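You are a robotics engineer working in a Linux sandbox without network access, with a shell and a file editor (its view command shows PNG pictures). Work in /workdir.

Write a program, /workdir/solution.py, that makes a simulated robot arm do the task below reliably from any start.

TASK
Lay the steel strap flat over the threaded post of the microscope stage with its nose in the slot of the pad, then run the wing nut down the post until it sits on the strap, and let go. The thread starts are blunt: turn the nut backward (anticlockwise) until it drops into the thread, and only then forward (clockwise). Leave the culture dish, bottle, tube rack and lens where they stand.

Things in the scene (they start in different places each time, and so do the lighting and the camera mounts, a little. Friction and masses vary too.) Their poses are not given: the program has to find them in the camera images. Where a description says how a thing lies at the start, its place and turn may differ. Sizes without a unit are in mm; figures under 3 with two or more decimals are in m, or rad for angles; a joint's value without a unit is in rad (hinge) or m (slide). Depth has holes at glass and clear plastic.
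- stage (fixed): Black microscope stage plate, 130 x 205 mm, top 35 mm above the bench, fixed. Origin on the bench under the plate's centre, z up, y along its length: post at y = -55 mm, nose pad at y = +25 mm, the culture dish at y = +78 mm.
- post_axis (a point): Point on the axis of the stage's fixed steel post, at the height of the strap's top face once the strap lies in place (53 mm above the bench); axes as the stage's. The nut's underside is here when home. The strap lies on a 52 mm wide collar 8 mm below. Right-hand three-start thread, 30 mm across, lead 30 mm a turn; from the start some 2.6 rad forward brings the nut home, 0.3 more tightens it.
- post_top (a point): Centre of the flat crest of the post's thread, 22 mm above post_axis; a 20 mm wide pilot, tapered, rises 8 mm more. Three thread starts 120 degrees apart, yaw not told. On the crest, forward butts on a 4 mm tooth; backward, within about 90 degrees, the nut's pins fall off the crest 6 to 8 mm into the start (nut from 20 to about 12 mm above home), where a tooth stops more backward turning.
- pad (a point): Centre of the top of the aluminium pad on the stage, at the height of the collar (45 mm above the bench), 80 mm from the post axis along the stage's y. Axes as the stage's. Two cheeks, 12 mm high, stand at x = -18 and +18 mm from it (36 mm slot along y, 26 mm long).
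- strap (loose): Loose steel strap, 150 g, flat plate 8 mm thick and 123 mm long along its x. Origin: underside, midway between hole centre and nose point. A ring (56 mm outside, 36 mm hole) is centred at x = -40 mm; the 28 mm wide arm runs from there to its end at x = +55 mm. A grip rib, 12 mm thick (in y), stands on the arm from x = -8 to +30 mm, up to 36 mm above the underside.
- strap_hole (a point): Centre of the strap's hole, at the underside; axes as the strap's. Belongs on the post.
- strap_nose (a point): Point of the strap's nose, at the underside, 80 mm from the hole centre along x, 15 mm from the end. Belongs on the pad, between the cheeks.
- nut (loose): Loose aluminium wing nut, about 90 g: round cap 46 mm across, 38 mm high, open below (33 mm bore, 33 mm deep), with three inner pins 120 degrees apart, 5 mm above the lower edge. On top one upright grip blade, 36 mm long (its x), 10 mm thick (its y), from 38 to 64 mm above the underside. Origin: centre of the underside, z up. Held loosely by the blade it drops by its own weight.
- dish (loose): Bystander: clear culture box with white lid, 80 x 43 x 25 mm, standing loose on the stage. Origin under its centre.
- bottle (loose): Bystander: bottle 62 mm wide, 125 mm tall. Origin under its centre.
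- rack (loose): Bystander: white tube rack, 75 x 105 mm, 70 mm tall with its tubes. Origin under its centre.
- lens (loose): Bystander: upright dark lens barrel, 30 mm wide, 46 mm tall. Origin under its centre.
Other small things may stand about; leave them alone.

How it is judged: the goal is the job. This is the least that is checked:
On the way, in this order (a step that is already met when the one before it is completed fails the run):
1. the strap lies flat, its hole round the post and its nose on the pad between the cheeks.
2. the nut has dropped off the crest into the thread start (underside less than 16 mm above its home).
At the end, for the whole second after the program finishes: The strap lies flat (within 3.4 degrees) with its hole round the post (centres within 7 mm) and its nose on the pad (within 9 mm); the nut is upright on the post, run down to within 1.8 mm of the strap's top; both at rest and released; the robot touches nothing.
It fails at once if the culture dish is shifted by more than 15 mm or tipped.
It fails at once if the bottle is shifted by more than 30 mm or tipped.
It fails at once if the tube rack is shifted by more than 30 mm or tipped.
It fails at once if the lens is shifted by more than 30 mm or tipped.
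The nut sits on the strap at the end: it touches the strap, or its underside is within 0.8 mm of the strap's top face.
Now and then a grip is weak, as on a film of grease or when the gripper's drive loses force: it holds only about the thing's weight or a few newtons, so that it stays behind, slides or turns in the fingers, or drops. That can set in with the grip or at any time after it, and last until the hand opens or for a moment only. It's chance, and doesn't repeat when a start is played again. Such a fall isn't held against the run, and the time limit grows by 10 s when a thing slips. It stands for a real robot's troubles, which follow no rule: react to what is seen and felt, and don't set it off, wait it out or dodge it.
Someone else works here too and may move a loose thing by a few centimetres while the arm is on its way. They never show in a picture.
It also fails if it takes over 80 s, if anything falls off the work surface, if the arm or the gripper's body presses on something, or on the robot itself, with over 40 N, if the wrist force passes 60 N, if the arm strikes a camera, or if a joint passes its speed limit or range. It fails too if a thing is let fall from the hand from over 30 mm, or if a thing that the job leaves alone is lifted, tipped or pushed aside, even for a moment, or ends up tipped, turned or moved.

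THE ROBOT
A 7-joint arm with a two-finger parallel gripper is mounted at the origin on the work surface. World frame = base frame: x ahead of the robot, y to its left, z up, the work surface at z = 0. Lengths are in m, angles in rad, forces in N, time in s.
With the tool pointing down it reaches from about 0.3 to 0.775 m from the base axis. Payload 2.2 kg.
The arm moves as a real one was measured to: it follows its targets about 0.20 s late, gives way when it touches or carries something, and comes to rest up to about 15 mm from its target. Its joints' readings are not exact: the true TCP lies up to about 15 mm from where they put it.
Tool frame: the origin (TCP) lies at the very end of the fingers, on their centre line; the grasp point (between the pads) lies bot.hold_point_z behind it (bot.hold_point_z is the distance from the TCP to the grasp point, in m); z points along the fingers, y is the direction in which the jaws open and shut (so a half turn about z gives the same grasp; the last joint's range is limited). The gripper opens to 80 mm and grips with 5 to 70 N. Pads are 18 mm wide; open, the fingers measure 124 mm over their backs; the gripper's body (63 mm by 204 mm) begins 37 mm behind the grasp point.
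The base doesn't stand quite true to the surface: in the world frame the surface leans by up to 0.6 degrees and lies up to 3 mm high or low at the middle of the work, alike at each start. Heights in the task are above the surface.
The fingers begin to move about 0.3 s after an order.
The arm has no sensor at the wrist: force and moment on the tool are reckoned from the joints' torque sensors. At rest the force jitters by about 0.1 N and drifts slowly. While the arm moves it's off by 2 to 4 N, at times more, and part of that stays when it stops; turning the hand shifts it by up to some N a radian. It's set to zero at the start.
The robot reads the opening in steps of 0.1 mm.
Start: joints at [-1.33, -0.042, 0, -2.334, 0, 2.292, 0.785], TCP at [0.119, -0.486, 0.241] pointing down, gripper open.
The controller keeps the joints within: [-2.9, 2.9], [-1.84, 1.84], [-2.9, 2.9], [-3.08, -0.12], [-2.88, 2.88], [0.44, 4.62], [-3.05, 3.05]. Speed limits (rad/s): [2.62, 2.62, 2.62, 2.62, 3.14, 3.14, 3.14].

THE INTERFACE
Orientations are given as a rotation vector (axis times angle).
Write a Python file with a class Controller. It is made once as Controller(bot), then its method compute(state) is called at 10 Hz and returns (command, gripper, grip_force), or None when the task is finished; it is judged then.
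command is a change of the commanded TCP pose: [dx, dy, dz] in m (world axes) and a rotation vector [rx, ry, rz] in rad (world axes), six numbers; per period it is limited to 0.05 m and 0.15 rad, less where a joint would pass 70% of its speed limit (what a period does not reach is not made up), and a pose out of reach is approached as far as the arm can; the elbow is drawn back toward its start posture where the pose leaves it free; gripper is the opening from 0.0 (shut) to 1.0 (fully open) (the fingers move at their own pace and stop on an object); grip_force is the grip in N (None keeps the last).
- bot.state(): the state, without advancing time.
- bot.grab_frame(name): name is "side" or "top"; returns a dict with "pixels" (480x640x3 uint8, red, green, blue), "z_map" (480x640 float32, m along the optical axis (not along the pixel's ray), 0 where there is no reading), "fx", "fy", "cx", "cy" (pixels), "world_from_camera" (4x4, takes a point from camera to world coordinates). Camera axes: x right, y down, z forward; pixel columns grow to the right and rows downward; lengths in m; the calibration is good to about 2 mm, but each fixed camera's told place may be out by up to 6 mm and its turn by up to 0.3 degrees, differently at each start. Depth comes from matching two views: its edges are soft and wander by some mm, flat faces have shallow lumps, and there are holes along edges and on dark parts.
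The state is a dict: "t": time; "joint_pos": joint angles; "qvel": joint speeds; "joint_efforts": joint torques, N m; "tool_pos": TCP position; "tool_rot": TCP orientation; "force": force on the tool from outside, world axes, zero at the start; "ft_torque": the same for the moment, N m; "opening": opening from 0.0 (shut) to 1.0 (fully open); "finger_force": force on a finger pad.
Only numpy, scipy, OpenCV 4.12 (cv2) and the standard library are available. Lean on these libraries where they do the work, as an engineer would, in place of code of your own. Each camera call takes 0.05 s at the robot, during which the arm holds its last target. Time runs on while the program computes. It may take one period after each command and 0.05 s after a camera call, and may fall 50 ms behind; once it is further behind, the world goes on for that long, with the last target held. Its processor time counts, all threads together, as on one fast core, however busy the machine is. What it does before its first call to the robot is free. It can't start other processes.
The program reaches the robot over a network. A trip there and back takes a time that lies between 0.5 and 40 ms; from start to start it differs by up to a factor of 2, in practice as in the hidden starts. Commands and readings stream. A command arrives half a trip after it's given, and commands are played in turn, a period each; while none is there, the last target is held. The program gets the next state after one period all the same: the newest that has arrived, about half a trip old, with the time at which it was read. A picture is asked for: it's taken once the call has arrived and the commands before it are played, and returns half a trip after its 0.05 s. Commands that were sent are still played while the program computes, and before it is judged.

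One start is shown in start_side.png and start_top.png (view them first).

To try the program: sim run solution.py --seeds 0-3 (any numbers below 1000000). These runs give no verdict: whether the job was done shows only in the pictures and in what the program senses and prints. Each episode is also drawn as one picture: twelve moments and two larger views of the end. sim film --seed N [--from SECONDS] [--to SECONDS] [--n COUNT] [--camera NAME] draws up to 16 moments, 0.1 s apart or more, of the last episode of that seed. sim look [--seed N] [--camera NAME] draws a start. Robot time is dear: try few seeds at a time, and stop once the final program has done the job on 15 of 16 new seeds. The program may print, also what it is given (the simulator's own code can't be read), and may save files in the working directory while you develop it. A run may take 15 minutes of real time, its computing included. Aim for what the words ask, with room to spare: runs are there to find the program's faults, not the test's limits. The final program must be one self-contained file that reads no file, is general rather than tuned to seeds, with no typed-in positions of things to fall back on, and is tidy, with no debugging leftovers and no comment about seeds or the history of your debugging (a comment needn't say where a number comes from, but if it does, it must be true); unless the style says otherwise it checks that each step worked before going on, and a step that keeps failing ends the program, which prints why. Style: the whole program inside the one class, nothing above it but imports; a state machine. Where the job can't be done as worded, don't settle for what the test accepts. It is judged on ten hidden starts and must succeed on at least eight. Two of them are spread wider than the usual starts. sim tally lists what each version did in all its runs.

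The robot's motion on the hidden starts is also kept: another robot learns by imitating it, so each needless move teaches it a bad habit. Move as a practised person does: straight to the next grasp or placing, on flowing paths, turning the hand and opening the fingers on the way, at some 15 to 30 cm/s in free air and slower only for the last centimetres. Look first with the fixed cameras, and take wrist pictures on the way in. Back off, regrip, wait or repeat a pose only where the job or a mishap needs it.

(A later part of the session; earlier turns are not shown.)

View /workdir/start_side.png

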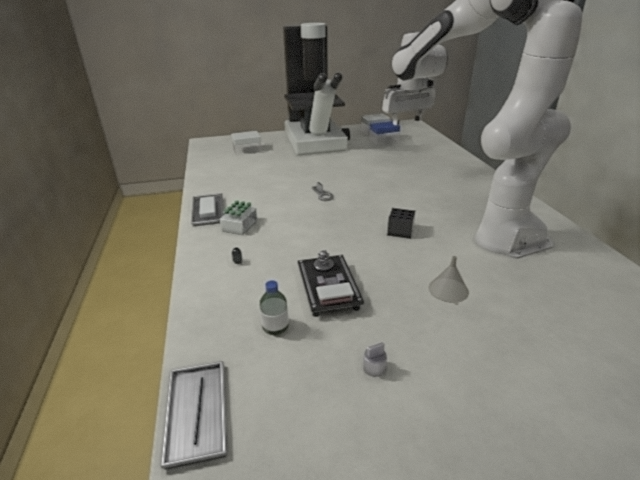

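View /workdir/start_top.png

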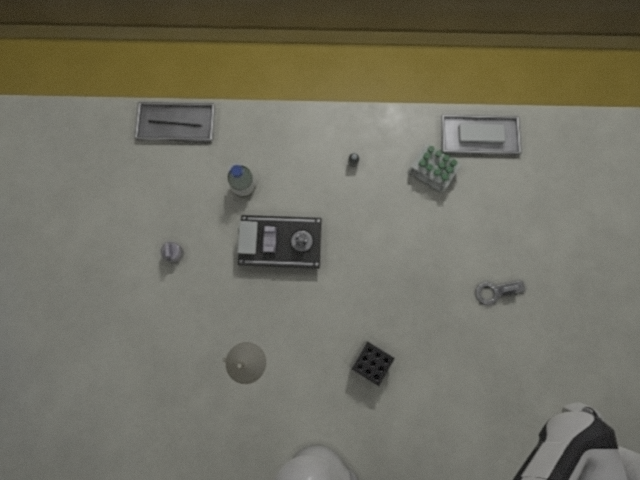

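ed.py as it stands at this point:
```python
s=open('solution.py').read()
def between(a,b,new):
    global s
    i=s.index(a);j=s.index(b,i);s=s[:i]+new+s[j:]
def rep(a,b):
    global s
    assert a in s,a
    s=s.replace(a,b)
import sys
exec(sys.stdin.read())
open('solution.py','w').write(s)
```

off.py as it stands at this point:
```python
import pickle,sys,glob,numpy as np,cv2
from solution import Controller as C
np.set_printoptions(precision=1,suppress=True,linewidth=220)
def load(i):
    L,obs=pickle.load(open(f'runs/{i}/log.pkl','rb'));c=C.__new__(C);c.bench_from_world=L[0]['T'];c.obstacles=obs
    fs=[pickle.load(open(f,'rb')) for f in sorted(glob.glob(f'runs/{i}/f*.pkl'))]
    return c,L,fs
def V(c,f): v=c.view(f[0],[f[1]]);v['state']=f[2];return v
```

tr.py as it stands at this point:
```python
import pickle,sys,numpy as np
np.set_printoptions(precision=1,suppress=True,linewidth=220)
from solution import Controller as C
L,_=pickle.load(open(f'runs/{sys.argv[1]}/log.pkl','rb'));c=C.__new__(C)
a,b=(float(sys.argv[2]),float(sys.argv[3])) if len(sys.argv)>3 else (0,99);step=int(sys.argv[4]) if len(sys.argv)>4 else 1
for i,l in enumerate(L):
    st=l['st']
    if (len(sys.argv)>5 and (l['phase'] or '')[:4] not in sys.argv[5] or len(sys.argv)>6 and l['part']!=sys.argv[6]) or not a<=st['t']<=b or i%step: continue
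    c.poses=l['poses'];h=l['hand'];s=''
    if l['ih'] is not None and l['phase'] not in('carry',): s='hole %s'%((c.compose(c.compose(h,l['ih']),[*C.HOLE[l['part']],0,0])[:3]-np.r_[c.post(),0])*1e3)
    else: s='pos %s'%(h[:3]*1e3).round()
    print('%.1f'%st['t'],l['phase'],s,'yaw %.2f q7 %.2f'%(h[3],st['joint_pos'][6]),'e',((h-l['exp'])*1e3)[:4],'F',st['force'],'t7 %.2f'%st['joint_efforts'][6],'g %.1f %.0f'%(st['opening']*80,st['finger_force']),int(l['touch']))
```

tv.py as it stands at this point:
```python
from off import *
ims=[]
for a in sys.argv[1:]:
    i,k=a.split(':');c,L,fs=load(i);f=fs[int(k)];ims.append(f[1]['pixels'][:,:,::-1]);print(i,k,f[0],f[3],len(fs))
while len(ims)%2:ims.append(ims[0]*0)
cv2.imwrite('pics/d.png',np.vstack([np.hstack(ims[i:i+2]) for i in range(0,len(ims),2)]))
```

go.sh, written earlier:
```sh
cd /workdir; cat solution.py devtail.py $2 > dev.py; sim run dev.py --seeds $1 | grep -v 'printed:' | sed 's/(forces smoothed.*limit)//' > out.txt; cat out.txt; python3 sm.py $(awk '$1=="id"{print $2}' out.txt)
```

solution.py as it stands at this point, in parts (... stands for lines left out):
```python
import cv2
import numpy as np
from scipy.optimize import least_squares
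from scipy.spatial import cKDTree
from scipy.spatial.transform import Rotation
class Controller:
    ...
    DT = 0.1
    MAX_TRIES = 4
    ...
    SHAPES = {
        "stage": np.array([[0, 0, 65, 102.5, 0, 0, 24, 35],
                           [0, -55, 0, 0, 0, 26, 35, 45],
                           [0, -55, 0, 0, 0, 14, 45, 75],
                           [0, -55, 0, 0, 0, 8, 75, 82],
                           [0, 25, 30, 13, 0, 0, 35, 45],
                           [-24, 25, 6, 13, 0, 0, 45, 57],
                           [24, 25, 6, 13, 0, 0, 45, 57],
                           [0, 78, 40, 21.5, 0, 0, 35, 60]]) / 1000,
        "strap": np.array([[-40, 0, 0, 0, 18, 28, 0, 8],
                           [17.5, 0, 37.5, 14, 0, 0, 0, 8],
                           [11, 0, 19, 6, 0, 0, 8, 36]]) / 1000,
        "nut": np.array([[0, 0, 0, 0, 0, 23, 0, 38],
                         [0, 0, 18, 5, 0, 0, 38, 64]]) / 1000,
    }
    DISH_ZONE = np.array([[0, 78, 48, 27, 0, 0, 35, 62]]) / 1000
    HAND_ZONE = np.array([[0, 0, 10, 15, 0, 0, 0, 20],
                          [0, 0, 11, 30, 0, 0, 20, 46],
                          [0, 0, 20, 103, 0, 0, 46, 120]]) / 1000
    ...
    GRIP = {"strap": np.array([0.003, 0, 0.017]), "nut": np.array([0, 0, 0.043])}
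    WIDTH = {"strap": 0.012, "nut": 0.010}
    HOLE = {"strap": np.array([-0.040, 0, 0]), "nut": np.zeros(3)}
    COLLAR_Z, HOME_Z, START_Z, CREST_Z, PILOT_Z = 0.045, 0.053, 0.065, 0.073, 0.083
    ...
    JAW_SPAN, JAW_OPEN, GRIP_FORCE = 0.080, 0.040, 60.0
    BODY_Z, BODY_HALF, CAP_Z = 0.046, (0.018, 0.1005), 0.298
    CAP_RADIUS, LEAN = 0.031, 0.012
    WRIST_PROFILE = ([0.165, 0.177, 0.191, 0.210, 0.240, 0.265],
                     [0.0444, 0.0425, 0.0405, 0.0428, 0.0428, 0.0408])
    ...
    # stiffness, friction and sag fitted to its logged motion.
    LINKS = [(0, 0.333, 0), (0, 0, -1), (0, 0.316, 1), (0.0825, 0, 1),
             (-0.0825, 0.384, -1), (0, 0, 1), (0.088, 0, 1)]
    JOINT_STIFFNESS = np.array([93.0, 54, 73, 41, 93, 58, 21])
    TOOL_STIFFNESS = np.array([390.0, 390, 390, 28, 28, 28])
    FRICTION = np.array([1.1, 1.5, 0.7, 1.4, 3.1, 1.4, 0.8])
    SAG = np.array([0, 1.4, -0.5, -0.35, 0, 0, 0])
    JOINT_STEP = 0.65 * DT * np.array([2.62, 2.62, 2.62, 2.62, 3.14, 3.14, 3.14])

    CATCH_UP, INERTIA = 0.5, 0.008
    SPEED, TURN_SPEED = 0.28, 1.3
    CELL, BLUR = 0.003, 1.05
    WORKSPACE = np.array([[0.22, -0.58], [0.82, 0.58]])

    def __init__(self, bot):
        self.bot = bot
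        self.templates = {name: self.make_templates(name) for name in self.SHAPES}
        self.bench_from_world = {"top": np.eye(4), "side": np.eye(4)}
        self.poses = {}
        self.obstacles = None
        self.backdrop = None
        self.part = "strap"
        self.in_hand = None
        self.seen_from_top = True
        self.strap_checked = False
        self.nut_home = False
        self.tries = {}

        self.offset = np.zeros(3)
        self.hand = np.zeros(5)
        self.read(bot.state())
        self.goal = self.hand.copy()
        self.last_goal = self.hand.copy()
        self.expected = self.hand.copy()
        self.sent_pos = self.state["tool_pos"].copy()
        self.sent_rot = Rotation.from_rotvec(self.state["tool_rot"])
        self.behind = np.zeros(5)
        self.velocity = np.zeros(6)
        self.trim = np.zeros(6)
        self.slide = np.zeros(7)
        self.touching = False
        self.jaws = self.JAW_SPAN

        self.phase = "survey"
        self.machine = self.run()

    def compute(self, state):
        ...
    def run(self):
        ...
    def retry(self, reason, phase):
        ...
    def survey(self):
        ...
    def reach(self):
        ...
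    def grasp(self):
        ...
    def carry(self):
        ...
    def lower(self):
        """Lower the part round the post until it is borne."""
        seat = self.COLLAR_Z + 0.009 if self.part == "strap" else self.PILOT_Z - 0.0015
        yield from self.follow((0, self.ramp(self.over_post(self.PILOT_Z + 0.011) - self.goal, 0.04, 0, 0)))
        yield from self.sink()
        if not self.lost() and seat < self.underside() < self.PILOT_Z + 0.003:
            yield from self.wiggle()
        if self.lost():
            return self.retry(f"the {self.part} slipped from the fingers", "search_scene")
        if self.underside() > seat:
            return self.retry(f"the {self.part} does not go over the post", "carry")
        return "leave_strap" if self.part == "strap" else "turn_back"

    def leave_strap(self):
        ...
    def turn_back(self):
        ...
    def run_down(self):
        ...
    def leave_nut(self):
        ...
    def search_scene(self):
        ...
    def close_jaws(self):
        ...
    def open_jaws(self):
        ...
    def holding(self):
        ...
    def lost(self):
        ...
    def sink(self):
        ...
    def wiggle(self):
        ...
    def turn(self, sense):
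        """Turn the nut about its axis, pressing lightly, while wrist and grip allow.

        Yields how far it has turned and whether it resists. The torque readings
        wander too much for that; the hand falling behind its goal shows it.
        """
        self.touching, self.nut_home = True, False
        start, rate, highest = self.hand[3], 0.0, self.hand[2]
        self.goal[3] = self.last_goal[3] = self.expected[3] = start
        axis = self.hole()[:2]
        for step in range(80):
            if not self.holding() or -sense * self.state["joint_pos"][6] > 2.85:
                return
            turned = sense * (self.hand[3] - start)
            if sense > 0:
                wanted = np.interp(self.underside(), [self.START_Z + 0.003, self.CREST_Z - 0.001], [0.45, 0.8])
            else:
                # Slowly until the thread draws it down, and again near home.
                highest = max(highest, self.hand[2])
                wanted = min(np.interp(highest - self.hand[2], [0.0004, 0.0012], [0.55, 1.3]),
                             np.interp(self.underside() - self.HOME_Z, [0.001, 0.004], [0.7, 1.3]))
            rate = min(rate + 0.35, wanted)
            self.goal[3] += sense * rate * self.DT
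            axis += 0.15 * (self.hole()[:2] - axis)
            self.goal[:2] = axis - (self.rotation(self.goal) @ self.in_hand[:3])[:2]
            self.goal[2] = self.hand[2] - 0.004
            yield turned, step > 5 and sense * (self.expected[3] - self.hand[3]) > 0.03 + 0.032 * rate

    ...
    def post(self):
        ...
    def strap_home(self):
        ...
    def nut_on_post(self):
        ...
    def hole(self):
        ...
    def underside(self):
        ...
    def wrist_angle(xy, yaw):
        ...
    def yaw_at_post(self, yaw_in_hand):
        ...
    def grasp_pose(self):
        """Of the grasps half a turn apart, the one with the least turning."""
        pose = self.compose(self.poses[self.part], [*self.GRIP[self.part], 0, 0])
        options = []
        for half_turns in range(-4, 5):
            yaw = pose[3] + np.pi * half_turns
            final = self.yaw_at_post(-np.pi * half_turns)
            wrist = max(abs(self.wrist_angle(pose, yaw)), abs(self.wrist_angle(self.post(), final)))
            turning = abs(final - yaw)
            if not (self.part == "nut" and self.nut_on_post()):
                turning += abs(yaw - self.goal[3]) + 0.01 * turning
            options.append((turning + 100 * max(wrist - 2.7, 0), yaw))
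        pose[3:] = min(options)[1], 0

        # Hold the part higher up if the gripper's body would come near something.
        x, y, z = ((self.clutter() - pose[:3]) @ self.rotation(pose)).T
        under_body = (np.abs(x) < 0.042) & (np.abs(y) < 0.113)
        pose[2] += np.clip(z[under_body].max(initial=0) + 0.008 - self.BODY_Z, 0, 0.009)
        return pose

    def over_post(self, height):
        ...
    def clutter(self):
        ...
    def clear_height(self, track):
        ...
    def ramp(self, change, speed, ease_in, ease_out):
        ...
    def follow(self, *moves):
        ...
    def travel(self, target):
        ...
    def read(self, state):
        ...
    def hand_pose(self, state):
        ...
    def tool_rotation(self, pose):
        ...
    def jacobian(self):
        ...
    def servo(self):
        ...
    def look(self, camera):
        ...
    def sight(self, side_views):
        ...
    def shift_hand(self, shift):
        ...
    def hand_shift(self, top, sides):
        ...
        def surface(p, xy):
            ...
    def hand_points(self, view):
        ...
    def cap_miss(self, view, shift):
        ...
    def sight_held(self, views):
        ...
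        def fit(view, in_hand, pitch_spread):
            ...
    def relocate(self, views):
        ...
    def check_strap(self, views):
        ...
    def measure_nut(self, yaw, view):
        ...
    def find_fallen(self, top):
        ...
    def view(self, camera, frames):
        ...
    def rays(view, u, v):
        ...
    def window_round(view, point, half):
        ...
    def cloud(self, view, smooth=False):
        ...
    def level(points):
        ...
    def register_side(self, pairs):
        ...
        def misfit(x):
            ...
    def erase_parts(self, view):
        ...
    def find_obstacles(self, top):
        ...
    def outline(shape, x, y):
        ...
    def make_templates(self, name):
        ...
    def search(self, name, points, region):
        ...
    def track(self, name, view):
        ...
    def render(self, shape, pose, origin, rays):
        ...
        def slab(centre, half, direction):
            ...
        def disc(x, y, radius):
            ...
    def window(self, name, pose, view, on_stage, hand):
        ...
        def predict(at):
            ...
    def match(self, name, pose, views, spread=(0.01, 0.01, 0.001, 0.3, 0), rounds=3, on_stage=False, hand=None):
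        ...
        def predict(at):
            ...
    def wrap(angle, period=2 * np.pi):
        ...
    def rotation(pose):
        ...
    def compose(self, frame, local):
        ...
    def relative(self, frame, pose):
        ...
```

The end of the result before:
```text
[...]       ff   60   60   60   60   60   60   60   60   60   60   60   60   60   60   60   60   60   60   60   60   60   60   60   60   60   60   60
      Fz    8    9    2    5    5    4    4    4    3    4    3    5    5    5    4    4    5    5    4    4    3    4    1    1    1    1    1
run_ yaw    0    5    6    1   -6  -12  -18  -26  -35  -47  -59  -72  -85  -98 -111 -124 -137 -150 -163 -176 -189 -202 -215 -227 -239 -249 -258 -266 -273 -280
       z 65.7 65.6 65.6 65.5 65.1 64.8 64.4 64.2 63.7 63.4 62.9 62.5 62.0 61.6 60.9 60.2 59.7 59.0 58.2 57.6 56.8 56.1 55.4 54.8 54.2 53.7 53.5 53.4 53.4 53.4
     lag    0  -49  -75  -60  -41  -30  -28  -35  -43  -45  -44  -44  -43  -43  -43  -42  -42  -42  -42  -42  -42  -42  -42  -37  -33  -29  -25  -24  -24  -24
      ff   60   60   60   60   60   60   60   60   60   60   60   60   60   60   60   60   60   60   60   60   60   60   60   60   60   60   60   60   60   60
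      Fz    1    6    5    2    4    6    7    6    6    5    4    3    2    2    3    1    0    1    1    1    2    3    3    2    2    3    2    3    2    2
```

```bash
cd /workdir && python3 ed.py <<'E'
rep('''        if not self.lost() and seat < self.underside() < self.PILOT_Z + 0.003:
            yield from self.wiggle()
''','''        while not self.lost() and seat < self.underside() < self.PILOT_Z + 0.003:
            if not (yield from self.wiggle()):
                break
''')
between('''            wrist = max(abs(self.wrist_angle(pose, yaw))''','''        # Hold the part higher up''','''            strain = np.abs([self.wrist_angle(pose, yaw), self.wrist_angle(self.post(), final)]) - 2.7
            turning = abs(final - yaw)
            if not (self.part == "nut" and self.nut_on_post()):
                turning += abs(yaw - self.goal[3]) + 0.01 * turning
            options.append((turning + np.maximum(strain, 0) @ [30, 100], yaw))

        # Short of the wrist's limit the jaws may come down askew; they square the part up.
        middle = self.wrist_angle(pose, 0)
        pose[3:] = np.clip(min(options)[1], middle - self.WRIST_LIMIT, middle + self.WRIST_LIMIT), 0

''')
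rep('''-sense * self.state["joint_pos"][6] > 2.85''','''-sense * self.state["joint_pos"][6] > self.WRIST_LIMIT''')
between('''    CATCH_UP, INERTIA''','''    def __init__''','''    WRIST_LIMIT = 2.85
    CATCH_UP = 0.5  # share of its lag that the arm makes up in a period
    INERTIA = 0.008  # lead per acceleration, in s^2
    SPEED, TURN_SPEED = 0.28, 1.3

    CELL = 0.003  # of the height map
    BLUR = 1.05  # of the depth images, in pixels
    WORKSPACE = np.array([[0.22, -0.58], [0.82, 0.58]])

''')
rep('''2.62, 3.14, 3.14, 3.14])

    WRIST''','''2.62, 3.14, 3.14, 3.14])
    WRIST''')
E
python3 - <<'E'
import sys;sys.argv=['']
from off import *
c,L,fs=load(122015);q=np.array([l['st']['joint_pos'] for l in L]);print(q[:,6].max(),[ (l['phase'],round(l['st']['joint_pos'][6],2)) for k,l in enumerate(L) if l['phase']!=L[k-1]['phase']]);print(L[0]['poses'])
E
bash go.sh 28-33 | grep -vE 'first|second' | cut -c1-250
```

```text
3.007663992722336 [('reach', np.float64(0.79)), ('grasp', np.float64(0.12)), ('carry', np.float64(0.08)), ('reach', np.float64(0.07)), ('grasp', np.float64(0.05)), ('carry', np.float64(0.02)), ('lower', np.float64(3.01)), ('leave_strap', np.float64(2.96)), ('reach', np.float64(2.96)), ('grasp', np.float64(1.56)), ('carry', np.float64(1.55)), ('lower', np.float64(-0.42)), ('turn_back', np.float64(-0.43)), ('run_down', np.float64(-2.26)), ('leave_nut', np.float64(0.4)), (None, np.float64(0.44))]
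{'stage': array([0.7, 0.1, 0. , 5.7, 0. ]), 'strap': array([ 0.5, -0.4, -0. ,  3.3,  0. ]), 'nut': array([ 0.6,  0.3, -0. , -0.3,  0. ])}
seed 28: ran (30.31 s, 1.32 s of it while the program computed)
  peaks : {'wrist_N': 5.85, 'joint_speed': 0.49}
    reloc 0.9207856 0.9777576 0.002457002457002457 [-0.5 -0.2  1.3  7.6  0. ]
    held [  -2.5    0.   -16.9 6283.2    0.9] [7.  0.  1.9]
    strap [ 2.3  1.9  0.1 15.4 -2.5] 0.0332409972299169
    reloc 0.86669487 0.88089323 0.0 [  0.3   0.8  -0.3 -21.9   0. ]
    held [  0.1   0.  -43.5   0.   -1.9] [ 0.8 -1.2  0.3]
    nut [  1.3   0.3  -0.7 -34.6   0. ] 0.0498812351543943 True
    Done: the nut sits on the strap.
    id 122015
seed 29: ran (33.56 s, 1.37 s of it while the program computed)
  peaks : {'wrist_N': 13.9, 'joint_speed': 0.39}
    reloc 0.976034 0.785151 0.008695652173913044 [-0.5  0.6 -1.  14.3  0. ]
    8.4 s: the strap slipped from the fingers; trying again.
    reloc 0.96411395 0.76514834 0.0012547051442910915 [-2.2 -0.5 -1.1 23.7  0. ]
    held [ -3.5   0.  -26.8   0.   -0.9] [-1.1  0.6  0.4]
    strap [ 1.6  2.4  0.1  5.  13.5] 0.022794117647058822
    reloc 0.8355623 0.769622 0.01675977653631285 [-1.4 -1.   0.2 71.1  0. ]
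    held [ -0.2   0.  -42.9   0.    1.6] [-3.   0.4  0.6]
    nut [  0.7  -1.7  -1.2 -42.9   0. ] 0.020114942528735632 True
    Done: the nut sits on the strap.
    id 119269
seed 30: ran (29.57 s, 1.37 s of it while the program computed)
  peaks : {'wrist_N': 8.52, 'joint_speed': 0.53}
    reloc 0.915884 0.94339323 0.012903225806451613 [  1.   -1.6   1.  -37.4   0. ]
    held [   2.9    0.   -15.9 3141.6    2.1] [-2.4  1.9  1.6]
    strap [ 1.5 -1.7 -2.1 23.1  0.5] 0.013186813186813187
    reloc 0.88686246 0.88778716 0.004291845493562232 [ 2.4 -0.6 -0.5 70.9  0. ]
    held [ -0.5   0.  -42.5   0.   -0.5] [2.  0.5 1.5]
    nut [  2.1   0.8   0.5 -49.9   0. ] 0.10224438902743142 True
    Done: the nut sits on the strap.
    id 119170
seed 31: ran (33.95 s, 1.38 s of it while the program computed)
  peaks : {'wrist_N': 9.55, 'joint_speed': 0.52}; upsets: ['strap was moved 18 mm at 4.1 s']
    reloc 0.91121244 0.8853587 0.0011025358324145535 [ 0.1 17.9 -0.  37.2  0. ]
    held [  -2.7    0.   -15.3 6283.2   -4. ] [ 0.  -0.2  0.2]
    strap [ 2.8  1.4  0.3  8.2 18.4] 0.07712082262210797
    reloc 0.9193269 0.9220384 0.02099737532808399 [-1.6 -1.7  0.3 -0.3  0. ]
    held [ -0.8   0.  -42.4   0.   -0.9] [-0.3  0.4 -0.3]
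    nut [-1.4 -0.2 -0.9 61.1  0. ] 0.050387596899224806 True
    Done: the nut sits on the strap.
    id 121730
seed 32: ran (31.68 s, 1.3 s of it while the program computed)
  peaks : {'wrist_N': 6.56, 'joint_speed': 0.48}
    reloc 0.6069094 0.66049767 0.0008210180623973727 [ 0.1 -0.3  0.6 -2.4  0. ]
    held [  -2.6    0.   -15.8 6283.2   -2.8] [1.3 0.4 2.4]
    strap [ 2.6 -1.   0.6 11.4  1.8] 0.025506376594148537
    reloc 0.875366 0.9024322 0.01929260450160772 [   1.8   -1.1    0.4 3023.6    0. ]
    held [  0.4   0.  -43.8   0.    1.9] [-0.  -0.1  0.4]
    nut [  0.1   0.1  -0.4 -33.2   0. ] 0.06005221932114883 True
    Done: the nut sits on the strap.
    id 120109
seed 33: ran (32.32 s, 1.35 s of it while the program computed)
  peaks : {'wrist_N': 18.4, 'joint_speed': 0.39}; upsets: ['strap was moved 18 mm at 4.5 s']
    reloc 0.9262773 0.89332515 0.0009149130832570906 [17.   3.  -0.4  3.7  0. ]
    held [ -3.6   0.  -15.6   0.    5. ] [-1.7  0.3  0. ]
    strap [  3.6   0.4  -0.5   5.2 -19.7] 0.03706293706293706
    reloc 0.8546309 0.8008088 0.012121212121212121 [ -0.2   0.9  -0.5 201.5   0. ]
    held [ -0.5   0.  -43.2   0.    1.1] [-1.3 -0.9  1.6]
    nut [  2.8  -0.8  -1.6 -57.2   0. ] 0.055408970976253295 True
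    Done: the nut sits on the strap.
    id 119307
seed 28 drawn, picture: /workdir/pics/film_45_28.png
seed 29 drawn, picture: /workdir/pics/film_45_29.png
seed 30 drawn, picture: /workdir/pics/film_45_30.png
seed 31 drawn, picture: /workdir/pics/film_45_31.png
seed 32 drawn, picture: /workdir/pics/film_45_32.png
seed 33 drawn, picture: /workdir/pics/film_45_33.png
6 run
== 122015
reach@0.0 grasp@4.1 carry@5.9 lower@10.7 leave_strap@12.9 reach@13.4 grasp@15.9 carry@17.5 lower@20.7 turn_back@21.9 run_down@24.6 leave_nut@27.5 None@28.7
   lower strap at84 [-0.4 -0.7 82.4] end [-0.5 -0.1 44. ] turn 0.00 dF [2.  2.3 5.3] off [-8.4  7.3 -9. ] grip 36 gap 11.7
   lower nut at84 [-0.1  0.4 82.8] end [ 0.3 -0.3 76.3] turn 0.00 dF [3.1 0.9 9.6] off [-9.  6. -9.] grip 60 gap 9.6
   turn_back nut at84  end [-0.4 -0.9 64.7] turn 1.82 dF [4.  4.4 6.8] off [-9.  6. -9.] grip 60 gap 9.6
   run_down nut at84  end [ 2.1  0.4 53.2] turn -2.69 dF [3.3 4.6 5.8] off [-9.  6. -9.] grip 60 gap 9.6
== 119269
reach@0.0 grasp@6.0 carry@8.0 reach@8.4 grasp@10.1 carry@12.2 lower@15.4 leave_strap@17.5 reach@18.0 grasp@20.2 carry@21.8 lower@24.4 turn_back@25.8 run_down@27.6 leave_nut@30.7 None@31.9
   lower strap at84 [ 0.1  0.4 82.3] end [-0.7  0.3 45.1] turn 0.00 dF [ 8.   3.3 22.5] off [-7.2 -1.2 -6.6] grip 60 gap 11.4
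   lower nut at84 [ 0.1 -0.1 82.7] end [ 0.6 -0.1 71.8] turn 0.00 dF [1.3 0.9 4.5] off [-7.5 -1.2 -6.6] grip 60 gap 9.6
   turn_back nut at84  end [-1.3 -1.2 64.5] turn 1.06 dF [10.9  5.7 13.2] off [-7.5 -1.2 -6.6] grip 60 gap 9.6
   run_down nut at84  end [ 2.6 -2.4 52.2] turn -2.70 dF [ 7.5 13.1 11.4] off [-7.5 -1.2 -6.6] grip 60 gap 9.6
== 119170
reach@0.0 grasp@4.4 carry@6.1 lower@9.4 leave_strap@11.5 reach@12.0 grasp@14.6 carry@16.1 lower@19.1 turn_back@20.8 run_down@23.6 leave_nut@26.8 None@28.0
   lower strap at84 [-0.5 -0.7 84.3] end [ 0.5  0.1 44.4] turn -0.00 dF [2.1 1.8 8.9] off [-10.   -1.6  -8.5] grip 59 gap 11.7
   lower nut at84 [ 0.4  0.8 84.9] end [ 0.9  0.7 77.5] turn -0.00 dF [1.6 1.5 2. ] off [-10.2  -1.3  -9.3] grip 60 gap 9.6
   turn_back nut at84  end [ 3.7  0.2 64.4] turn 1.88 dF [3.6 5.2 8.3] off [-10.2  -1.3  -9.3] grip 60 gap 9.6
   run_down nut at84  end [ 2.2  0.9 52.5] turn -2.84 dF [7.4 4.3 8.9] off [-10.2  -1.3  -9.3] grip 60 gap 9.6
== 121730
reach@0.0 grasp@5.8 carry@7.5 lower@11.1 leave_strap@13.2 reach@13.7 grasp@16.4 carry@18.0 lower@20.7 turn_back@21.8 run_down@27.5 leave_nut@31.1 None@32.3
   lower strap at84 [ 0.3  1.4 82.6] end [ 0.7  0.4 46. ] turn 0.00 dF [3.2 1.2 8.1] off [ 0.7  1.5 -7.3] grip 60 gap 11.5
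   lower nut at84 [ 0.1  0.9 82.4] end [ 0.8  0.2 78.5] turn 0.00 dF [1.8 2.3 5.9] off [-0.5  1.5 -7.6] grip 60 gap 9.6
   turn_back nut at84  end [-3.4 -1.9 64.5] turn 1.47 dF [5.3 5.6 8.1] off [-0.5  1.5 -7.6] grip 60 gap 9.8
   run_down nut at84  end [-2.2 -1.1 52.1] turn -2.98 dF [6.1 6.7 8.4] off [-0.5  1.5 -7.6] grip 60 gap 10.4
== 120109
reach@0.0 grasp@6.3 carry@8.0 lower@11.8 leave_strap@14.0 reach@14.5 grasp@17.2 carry@18.8 lower@21.8 turn_back@23.1 run_down@25.8 leave_nut@28.9 None@30.1
   lower strap at84 [-0.6  0.5 84.5] end [ 0.8 -0.2 46.2] turn 0.00 dF [2.2 2.3 2.6] off [-7.7  8.5 -7.7] grip 60 gap 11.5
   lower nut at84 [-0.1 -0.1 85.6] end [ 0.9 -0.7 76. ] turn -0.00 dF [2.  1.  6.1] off [-7.7  8.4 -7. ] grip 60 gap 9.6
   turn_back nut at84  end [-2.6 -0.2 65.1] turn 1.83 dF [8.7 3.6 8. ] off [-7.7  8.4 -7. ] grip 60 gap 9.6
   run_down nut at84  end [ 2.3 -0.3 53. ] turn -2.80 dF [8.7 4.4 7.3] off [-7.7  8.4 -7. ] grip 60 gap 9.6
== 119307
reach@0.0 grasp@6.0 carry@7.8 lower@10.7 leave_strap@12.9 reach@13.4 grasp@16.4 carry@18.1 lower@21.4 turn_back@23.6 run_down@25.1 leave_nut@29.6 None@30.8
   lower strap at84 [-0.7  0.4 85. ] end [ 0.7 -0.2 44.7] turn -0.00 dF [ 3.   2.6 10.8] off [-6.4 -1.9 -7.9] grip 60 gap 11.5
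   lower nut at84 [ 0.  -0.5 84.8] end [ 0.6  0.1 59.8] turn 0.00 dF [2.2 1.4 3.3] off [-5.9 -1.5 -8.1] grip 15 gap 9.8
   turn_back nut at84  end [ 1.5  2.8 59.8] turn 0.53 dF [ 8.   1.6 11. ] off [-5.9 -1.5 -8.1] grip 14 gap 11.9
   run_down nut at84  end [ 3.2 -3.7 47.6] turn -3.16 dF [10.2  4.3 11.3] off [-5.9 -1.5 -8.1] grip 58 gap 11.9
```

```bash
cd /workdir && python3 tr.py 119269 7.5 8.6 1 | cut -c1-130; python3 tr.py 121730 22.5 27.5 2 | cut -c1-125; python3 tv.py 119269:0 119269:5
```

View /workdir/pics/d.png

```text
7.6 grasp pos [614. 250.  26.] yaw 1.10 q7 0.16 e [ 0.4 -1.2 -0.7 -1.7] F [-12.4  -5.8   0.6] t7 0.45 g 36.6 0 0
7.7 grasp pos [614. 250.  26.] yaw 1.11 q7 0.15 e [ 0.3 -0.6 -0.7 -1.2] F [-12.7  -5.8   0.7] t7 0.46 g 27.7 0 0
7.8 grasp pos [614. 251.  25.] yaw 1.11 q7 0.15 e [ 0.3 -0.1 -0.7 -0.9] F [-12.7  -5.8   0.5] t7 0.48 g 17.8 0 0
7.9 grasp pos [614. 251.  25.] yaw 1.11 q7 0.15 e [ 0.4  0.2 -0.7 -0.6] F [-13.   -5.9   0.4] t7 0.48 g 11.4 60 0
8.0 carry pos [614. 251.  25.] yaw 1.11 q7 0.14 e [ 0.4  0.2 -0.7 -0.6] F [-13.1  -6.    0.6] t7 0.50 g 11.4 60 0
8.1 carry pos [614. 251.  25.] yaw 1.11 q7 0.14 e [ 0.5  0.2 -0.5 -0.6] F [-12.9  -5.9   0.1] t7 0.52 g 11.8 15 0
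8.2 carry pos [615. 251.  26.] yaw 1.11 q7 0.14 e [ 0.7  0.3 -2.6 -0.5] F [-13.2  -5.5  -2. ] t7 0.51 g 11.8 12 0
8.3 carry pos [616. 252.  30.] yaw 1.11 q7 0.14 e [ 1.8  0.9 -7.4 -0.3] F [-12.4  -5.5  -3.1] t7 0.50 g 11.8 12 0
8.4 reach pos [617. 253.  43.] yaw 1.11 q7 0.13 e [  3.    1.9 -10.2   0.3] F [-12.3  -4.5  -2. ] t7 0.52 g 5.0 0 0
8.5 reach pos [619. 254.  62.] yaw 1.11 q7 0.12 e [ 4.8  3.  -8.9  0.4] F [-11.6  -4.   -1.6] t7 0.48 g 0.7 0 0
8.6 reach pos [620. 255.  82.] yaw 1.11 q7 0.12 e [ 6.3  3.6 -0.9  0.5] F [-11.5  -2.2   1.3] t7 0.56 g 0.4 0 0
22.6 turn_back hole [ 2.6 -0.3 78.6] yaw 1.27 q7 -0.81 e [  1.2   0.1   4.  -30.2] F [-6.3 -2.8  2. ] t7 -0.65 g 9.6 60 1
22.8 turn_back hole [ 2.7 -0.5 78.6] yaw 1.43 q7 -0.96 e [  1.   -0.2   4.  -29.8] F [-4.1 -3.2  2.1] t7 -0.56 g 9.6 60 1
23.0 turn_back hole [ 3.  -0.6 78.5] yaw 1.59 q7 -1.11 e [  1.   -0.1   3.9 -29.6] F [-5.5 -3.1  2.4] t7 -0.74 g 9.6 60 1
23.2 turn_back hole [ 3.2 -0.7 78.5] yaw 1.75 q7 -1.27 e [  0.9  -0.1   4.  -29.8] F [-5.3 -4.   2.8] t7 -0.72 g 9.6 60 1
23.4 turn_back hole [ 3.3 -0.1 78.6] yaw 1.83 q7 -1.35 e [-0.1 -1.1  3.3 -2.5] F [-5.4 -4.1  0.5] t7 -0.60 g 9.6 60 1
23.6 turn_back hole [ 3.   0.2 78.6] yaw 1.84 q7 -1.36 e [ 1.3 -3.   3.  -6.4] F [-3.7 -5.4  1.1] t7 -0.66 g 9.6 60 1
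23.8 turn_back hole [ 1.9  0.7 78.6] yaw 1.85 q7 -1.37 e [ 3.4 -2.4  3.  -2.9] F [-2.9 -5.1  0.8] t7 -0.70 g 9.6 60 1
24.0 turn_back hole [ 0.7 -0.4 78.5] yaw 1.85 q7 -1.38 e [ 4.  -0.6  2.9 -0.2] F [-2.8 -3.2  2.4] t7 -0.69 g 9.6 60 1
24.2 turn_back hole [-0.4 -3.1 78.4] yaw 1.85 q7 -1.38 e [ 1.5 -0.2  2.9 -0.3] F [-3.3 -3.3  2.1] t7 -0.73 g 9.6 60 1
24.4 turn_back hole [-0.5 -3.7 78.4] yaw 1.85 q7 -1.39 e [-2.2 -0.4  3.  -2.2] F [-3.3 -3.4  1.3] t7 -0.14 g 9.6 60 1
24.6 turn_back hole [ 0.7 -1.5 78.4] yaw 1.86 q7 -1.39 e [-3.5 -0.8  3.   2.7] F [-4.1 -4.8  3.1] t7 0.09 g 9.6 60 1
24.8 turn_back hole [ 2.1  2.3 78.5] yaw 1.86 q7 -1.39 e [-0.9 -0.8  3.1  5. ] F [-5.  -5.2  3.2] t7 -0.39 g 9.6 60 1
25.0 turn_back hole [ 0.7  2.9 78.6] yaw 1.86 q7 -1.39 e [ 1.5 -1.3  3.1  1.6] F [-3.1 -3.9  2.1] t7 -0.76 g 9.6 60 1
25.2 turn_back hole [-1.9  1.6 78.6] yaw 1.85 q7 -1.39 e [ 2.   0.   3.  -1.2] F [-2.8 -3.6  2.6] t7 -0.72 g 9.6 60 1
25.4 turn_back hole [-3.8 -2.4 77.8] yaw 1.85 q7 -1.40 e [-0.5  0.1  2.2 -2.1] F [-4.1 -4.3 -0.7] t7 -0.75 g 9.6 60 1
25.6 turn_back hole [-3.4 -2.8 75.6] yaw 1.85 q7 -1.40 e [-4.1  1.5  0.5 -0.8] F [-4.5 -4.6 -1.1] t7 -0.34 g 9.6 60 0
25.8 turn_back hole [-4.7 -1.8 72. ] yaw 1.86 q7 -1.40 e [-1.6  1.8  1.5  0.6] F [-3.6 -4.1 -0.8] t7 -0.76 g 9.6 60 0
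26.0 turn_back hole [-3.5 -1.8 69.1] yaw 1.86 q7 -1.41 e [0.6 1.5 5.  0. ] F [-5.3 -3.8  3.2] t7 -0.66 g 9.6 60 1
26.2 turn_back hole [-3.3 -1.7 68.4] yaw 1.87 q7 -1.42 e [ 0.5  1.   5.5 -5.4] F [-5.9 -5.3  0.9] t7 -0.74 g 9.6 60 1
26.4 turn_back hole [-3.9 -1.4 65.8] yaw 1.93 q7 -1.48 e [ -0.4   0.8   1.8 -15.7] F [-4.7 -4.9 -0.6] t7 -0.87 g 9.6 60 1
26.6 turn_back hole [-4.  -1.1 63.6] yaw 2.02 q7 -1.57 e [ -0.5   0.8   0.7 -16.2] F [-5.8 -5.4  3.1] t7 -0.89 g 9.6 60 1
26.8 turn_back hole [-3.9 -2.  63.8] yaw 2.11 q7 -1.65 e [ -0.3  -0.3   3.3 -20.5] F [-5.7 -5.7  5. ] t7 -0.91 g 9.6 60 1
27.0 turn_back hole [-4.  -2.5 64.1] yaw 2.19 q7 -1.74 e [ -0.2  -0.8   4.2 -24.7] F [-5.7 -5.4  6.5] t7 -0.90 g 9.6 60 1
27.2 turn_back hole [-3.5 -2.  64.5] yaw 2.28 q7 -1.82 e [  0.2  -0.1   4.5 -29.1] F [-7.8 -3.9  6.8] t7 -1.27 g 9.6 60 1
27.4 turn_back hole [-3.4 -1.9 64.5] yaw 2.34 q7 -1.89 e [  0.3   0.1   4.2 -51.5] F [-6.6 -4.8  4.5] t7 -2.03 g 9.8 62 1
119269 0 top survey 24
119269 5 side reach 24
```

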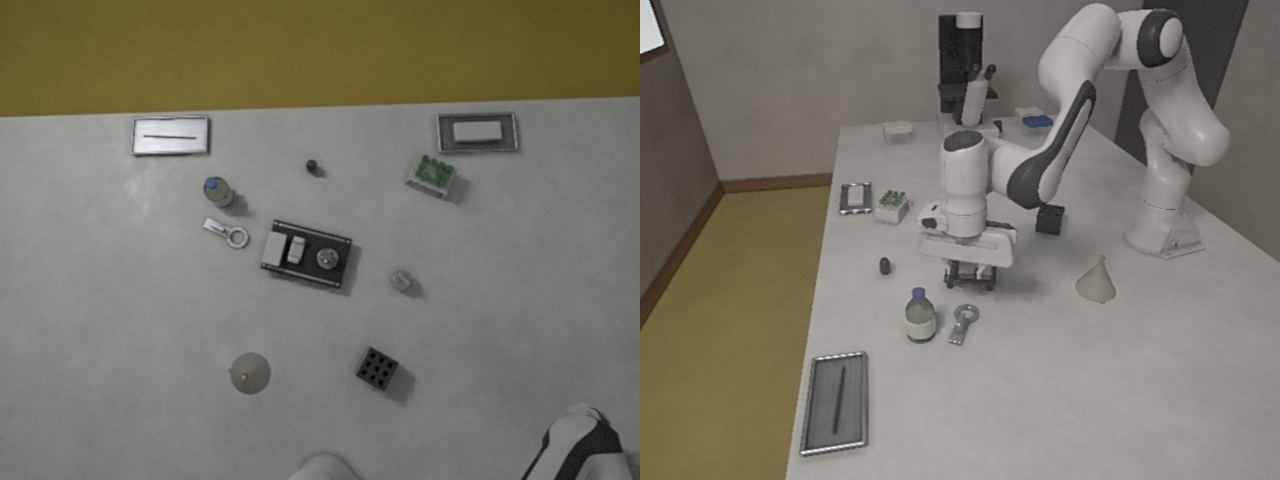

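```bash
cd /workdir && cat > cl.py <<'E'
from off import *
import os
for i in sorted(os.listdir('runs')):
    try: c,L,fs=load(i)
    except Exception: continue
    P=c.obstacles; c.poses=L[0]['poses']; loc=(P-c.poses['stage'][:3])@c.rotation(c.poses['stage']); P=P[(abs(loc[:,0])>.075)|(abs(loc[:,1])>.112)]
    best=(9,)
    for l in L:
        x,y,z=((P-l['hand'][:3])@c.rotation(l['hand'])).T
        d=np.linalg.norm(np.maximum([abs(x)-.0315,abs(y)-.102,.046-z],0),axis=0);k=d.argmin()
        if d[k]<best[0]: best=(d[k],l['phase'],l['part'],np.array([x[k],y[k],z[k]])*1e3,P[k]*1e3)
    print(i,'%.0f'%(best[0]*1e3),*best[1:])
E
python3 cl.py
```

```text
118959 72 search_scene nut [ -55.5 -165.8   22.4] [ 728.  -238.8  125. ]
119117 0 grasp nut [   1.2 -101.7   51.2] [649.  274.3 125. ]
119170 59 grasp strap [-85.8 123.1  36.9] [ 304.2 -115.    60.7]
119269 0 grasp strap [ 31.3 -76.1  93. ] [695.  243.4 125. ]
119307 24 grasp nut [ 47.7 -77.1  27.6] [ 655.9 -296.1   70.6]
120109 56 grasp nut [ -68.8 -137.3   23.2] [ 669.8 -325.2   66.5]
120201 51 reach nut [  31.4 -115.5   -3.2] [666.8 227.4 125. ]
120225 103 carry strap [-54.6 174.9 -22.6] [300.  174.4 125. ]
120335 68 leave_strap strap [-56.3 119.7 -14.9] [711.3  53.9  47.3]
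120503 65 reach nut [ 32.3 126.9 -13.6] [300.4 180.2 125. ]
120541 60 lower strap [-24.9 162.   55.6] [305.  157.6 125. ]
120963 13 carry strap [  42.4 -109.7   52.3] [686.  276.1 125. ]
121235 75 reach strap [ 30.9 109.8 -28.7] [719.  236.4 128.1]
121443 60 reach nut [ -15.9 -108.8  -13.4] [714.3 -30.4  47.5]
121730 28 carry strap [ 51.1 121.2  38.6] [675.3 295.5  69.6]
121759 43 grasp nut [-11.7 135.6  18.5] [ 279.2 -163.3   61.4]
121835 56 carry nut [ 87.7 -92.9  66.5] [683.2 215.3 125. ]
121841 94 reach strap [ 58.1 178.9  -1.4] [690.9 254.3 125. ]
121877 105 reach nut [115.5 127.4 -12. ] [734.4 -57.2  49.3]
121898 97 carry nut [  35.3 -126.9  -47.9] [706.3 223.1 129.1]
121982 28 grasp strap [ 49.3 -66.   24.8] [667.2 233.2  41.1]
122015 59 leave_strap strap [  19.  -116.7  -11.5] [766.9  78.9  47.8]
122115 70 grasp nut [-95.   99.8  16.4] [ 299.9 -108.7   59.2]
122239 79 reach nut [  76.1 -130.6  -12. ] [756.3 -65.8  47.1]
122285 91 reach nut [  65.9 -169.    -5.3] [ 660.2 -316.9  125. ]
122515 22 carry strap [-37.6 122.5  40.9] [ 639.8 -244.5   61.8]
```

```bash
cd /workdir && cat grab.py; cat > bo.py <<'E'
from off import *
ims=[]
for i in sys.argv[1:]:
    c,L,fs=load(i);top=c.view('top',[fs[0][1],fs[1][1]]);side=c.view('side',[fs[2][1],fs[3][1]])
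    P=c.cloud(top,True);P=P[(P[:,2]>.11)&(P[:,2]<.14)&(P[:,0]>.5)];ce=np.median(P,0);print(i,len(P),ce*1e3,np.ptp(P,axis=0)*1e3)
    row=[]
    for v in(top,side):
        def pr(p): q=(p-v['origin'])@v['axes'];return q[:,:2]/q[:,2:]*v['fx']+[v['cx'],v['cy']]
        r=45;S=4;u0,v0=pr(np.r_[ce[:2],.06][None])[0].astype(int)-r
        im=cv2.resize(v['pixels'][v0:v0+2*r,u0:u0+2*r,::-1],None,fx=S,fy=S,interpolation=cv2.INTER_CUBIC)
        a=np.linspace(0,6.283,40)
        for z,ro in((0,.031),(.08,.031),(.125,.015)):cv2.polylines(im,[np.round((pr(np.c_[np.c_[np.cos(a),np.sin(a)]*ro+ce[:2],np.full(40,z)])-[u0,v0]+.5)*S-.5).astype(np.int32)],True,(0,0,255))
        vv,uu=np.mgrid[v0:v0+2*r,u0:u0+2*r];d=v['z_map'][vv,uu];z=v['origin'][2]+c.rays(v,uu,vv)[2]*d
        dd=cv2.applyColorMap(np.clip(z/.13*255,0,255).astype(np.uint8),cv2.COLORMAP_JET);dd[d==0]=0
        row+=[im,cv2.resize(dd,None,fx=S,fy=S,interpolation=cv2.INTER_NEAREST)]
    ims.append(np.hstack(row))
cv2.imwrite('pics/d.png',np.vstack(ims))
E
python3 bo.py 119269 119117 120963
```

View /workdir/pics/d.png

```text
import numpy as np, pickle, time, os
class Controller:
    def __init__(s,bot):
        s.bot=bot
        fr={n:[bot.grab_frame(n) for _ in range(3)] for n in ('top','side')}
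        st=bot.state()
        k=len(os.listdir('data'))
        pickle.dump((fr,st),open(f'data/s{k}.pkl','wb'))
        print(k,bot.hold_point_z,st,[a for a in dir(bot) if a[0]!='_'])
        for n in fr: print(n,{k:v for k,v in fr[n][0].items() if k not in('pixels','z_map')})
    def compute(s,st): return None
119269 69 [702.6 253.7 125.4] [20.5 21.4 11.2]
119117 58 [665.6 280.1 124. ] [21.  21.7 10.6]
120963 64 [693.6 288.7 124.4] [20.4 21.2  7. ]
```

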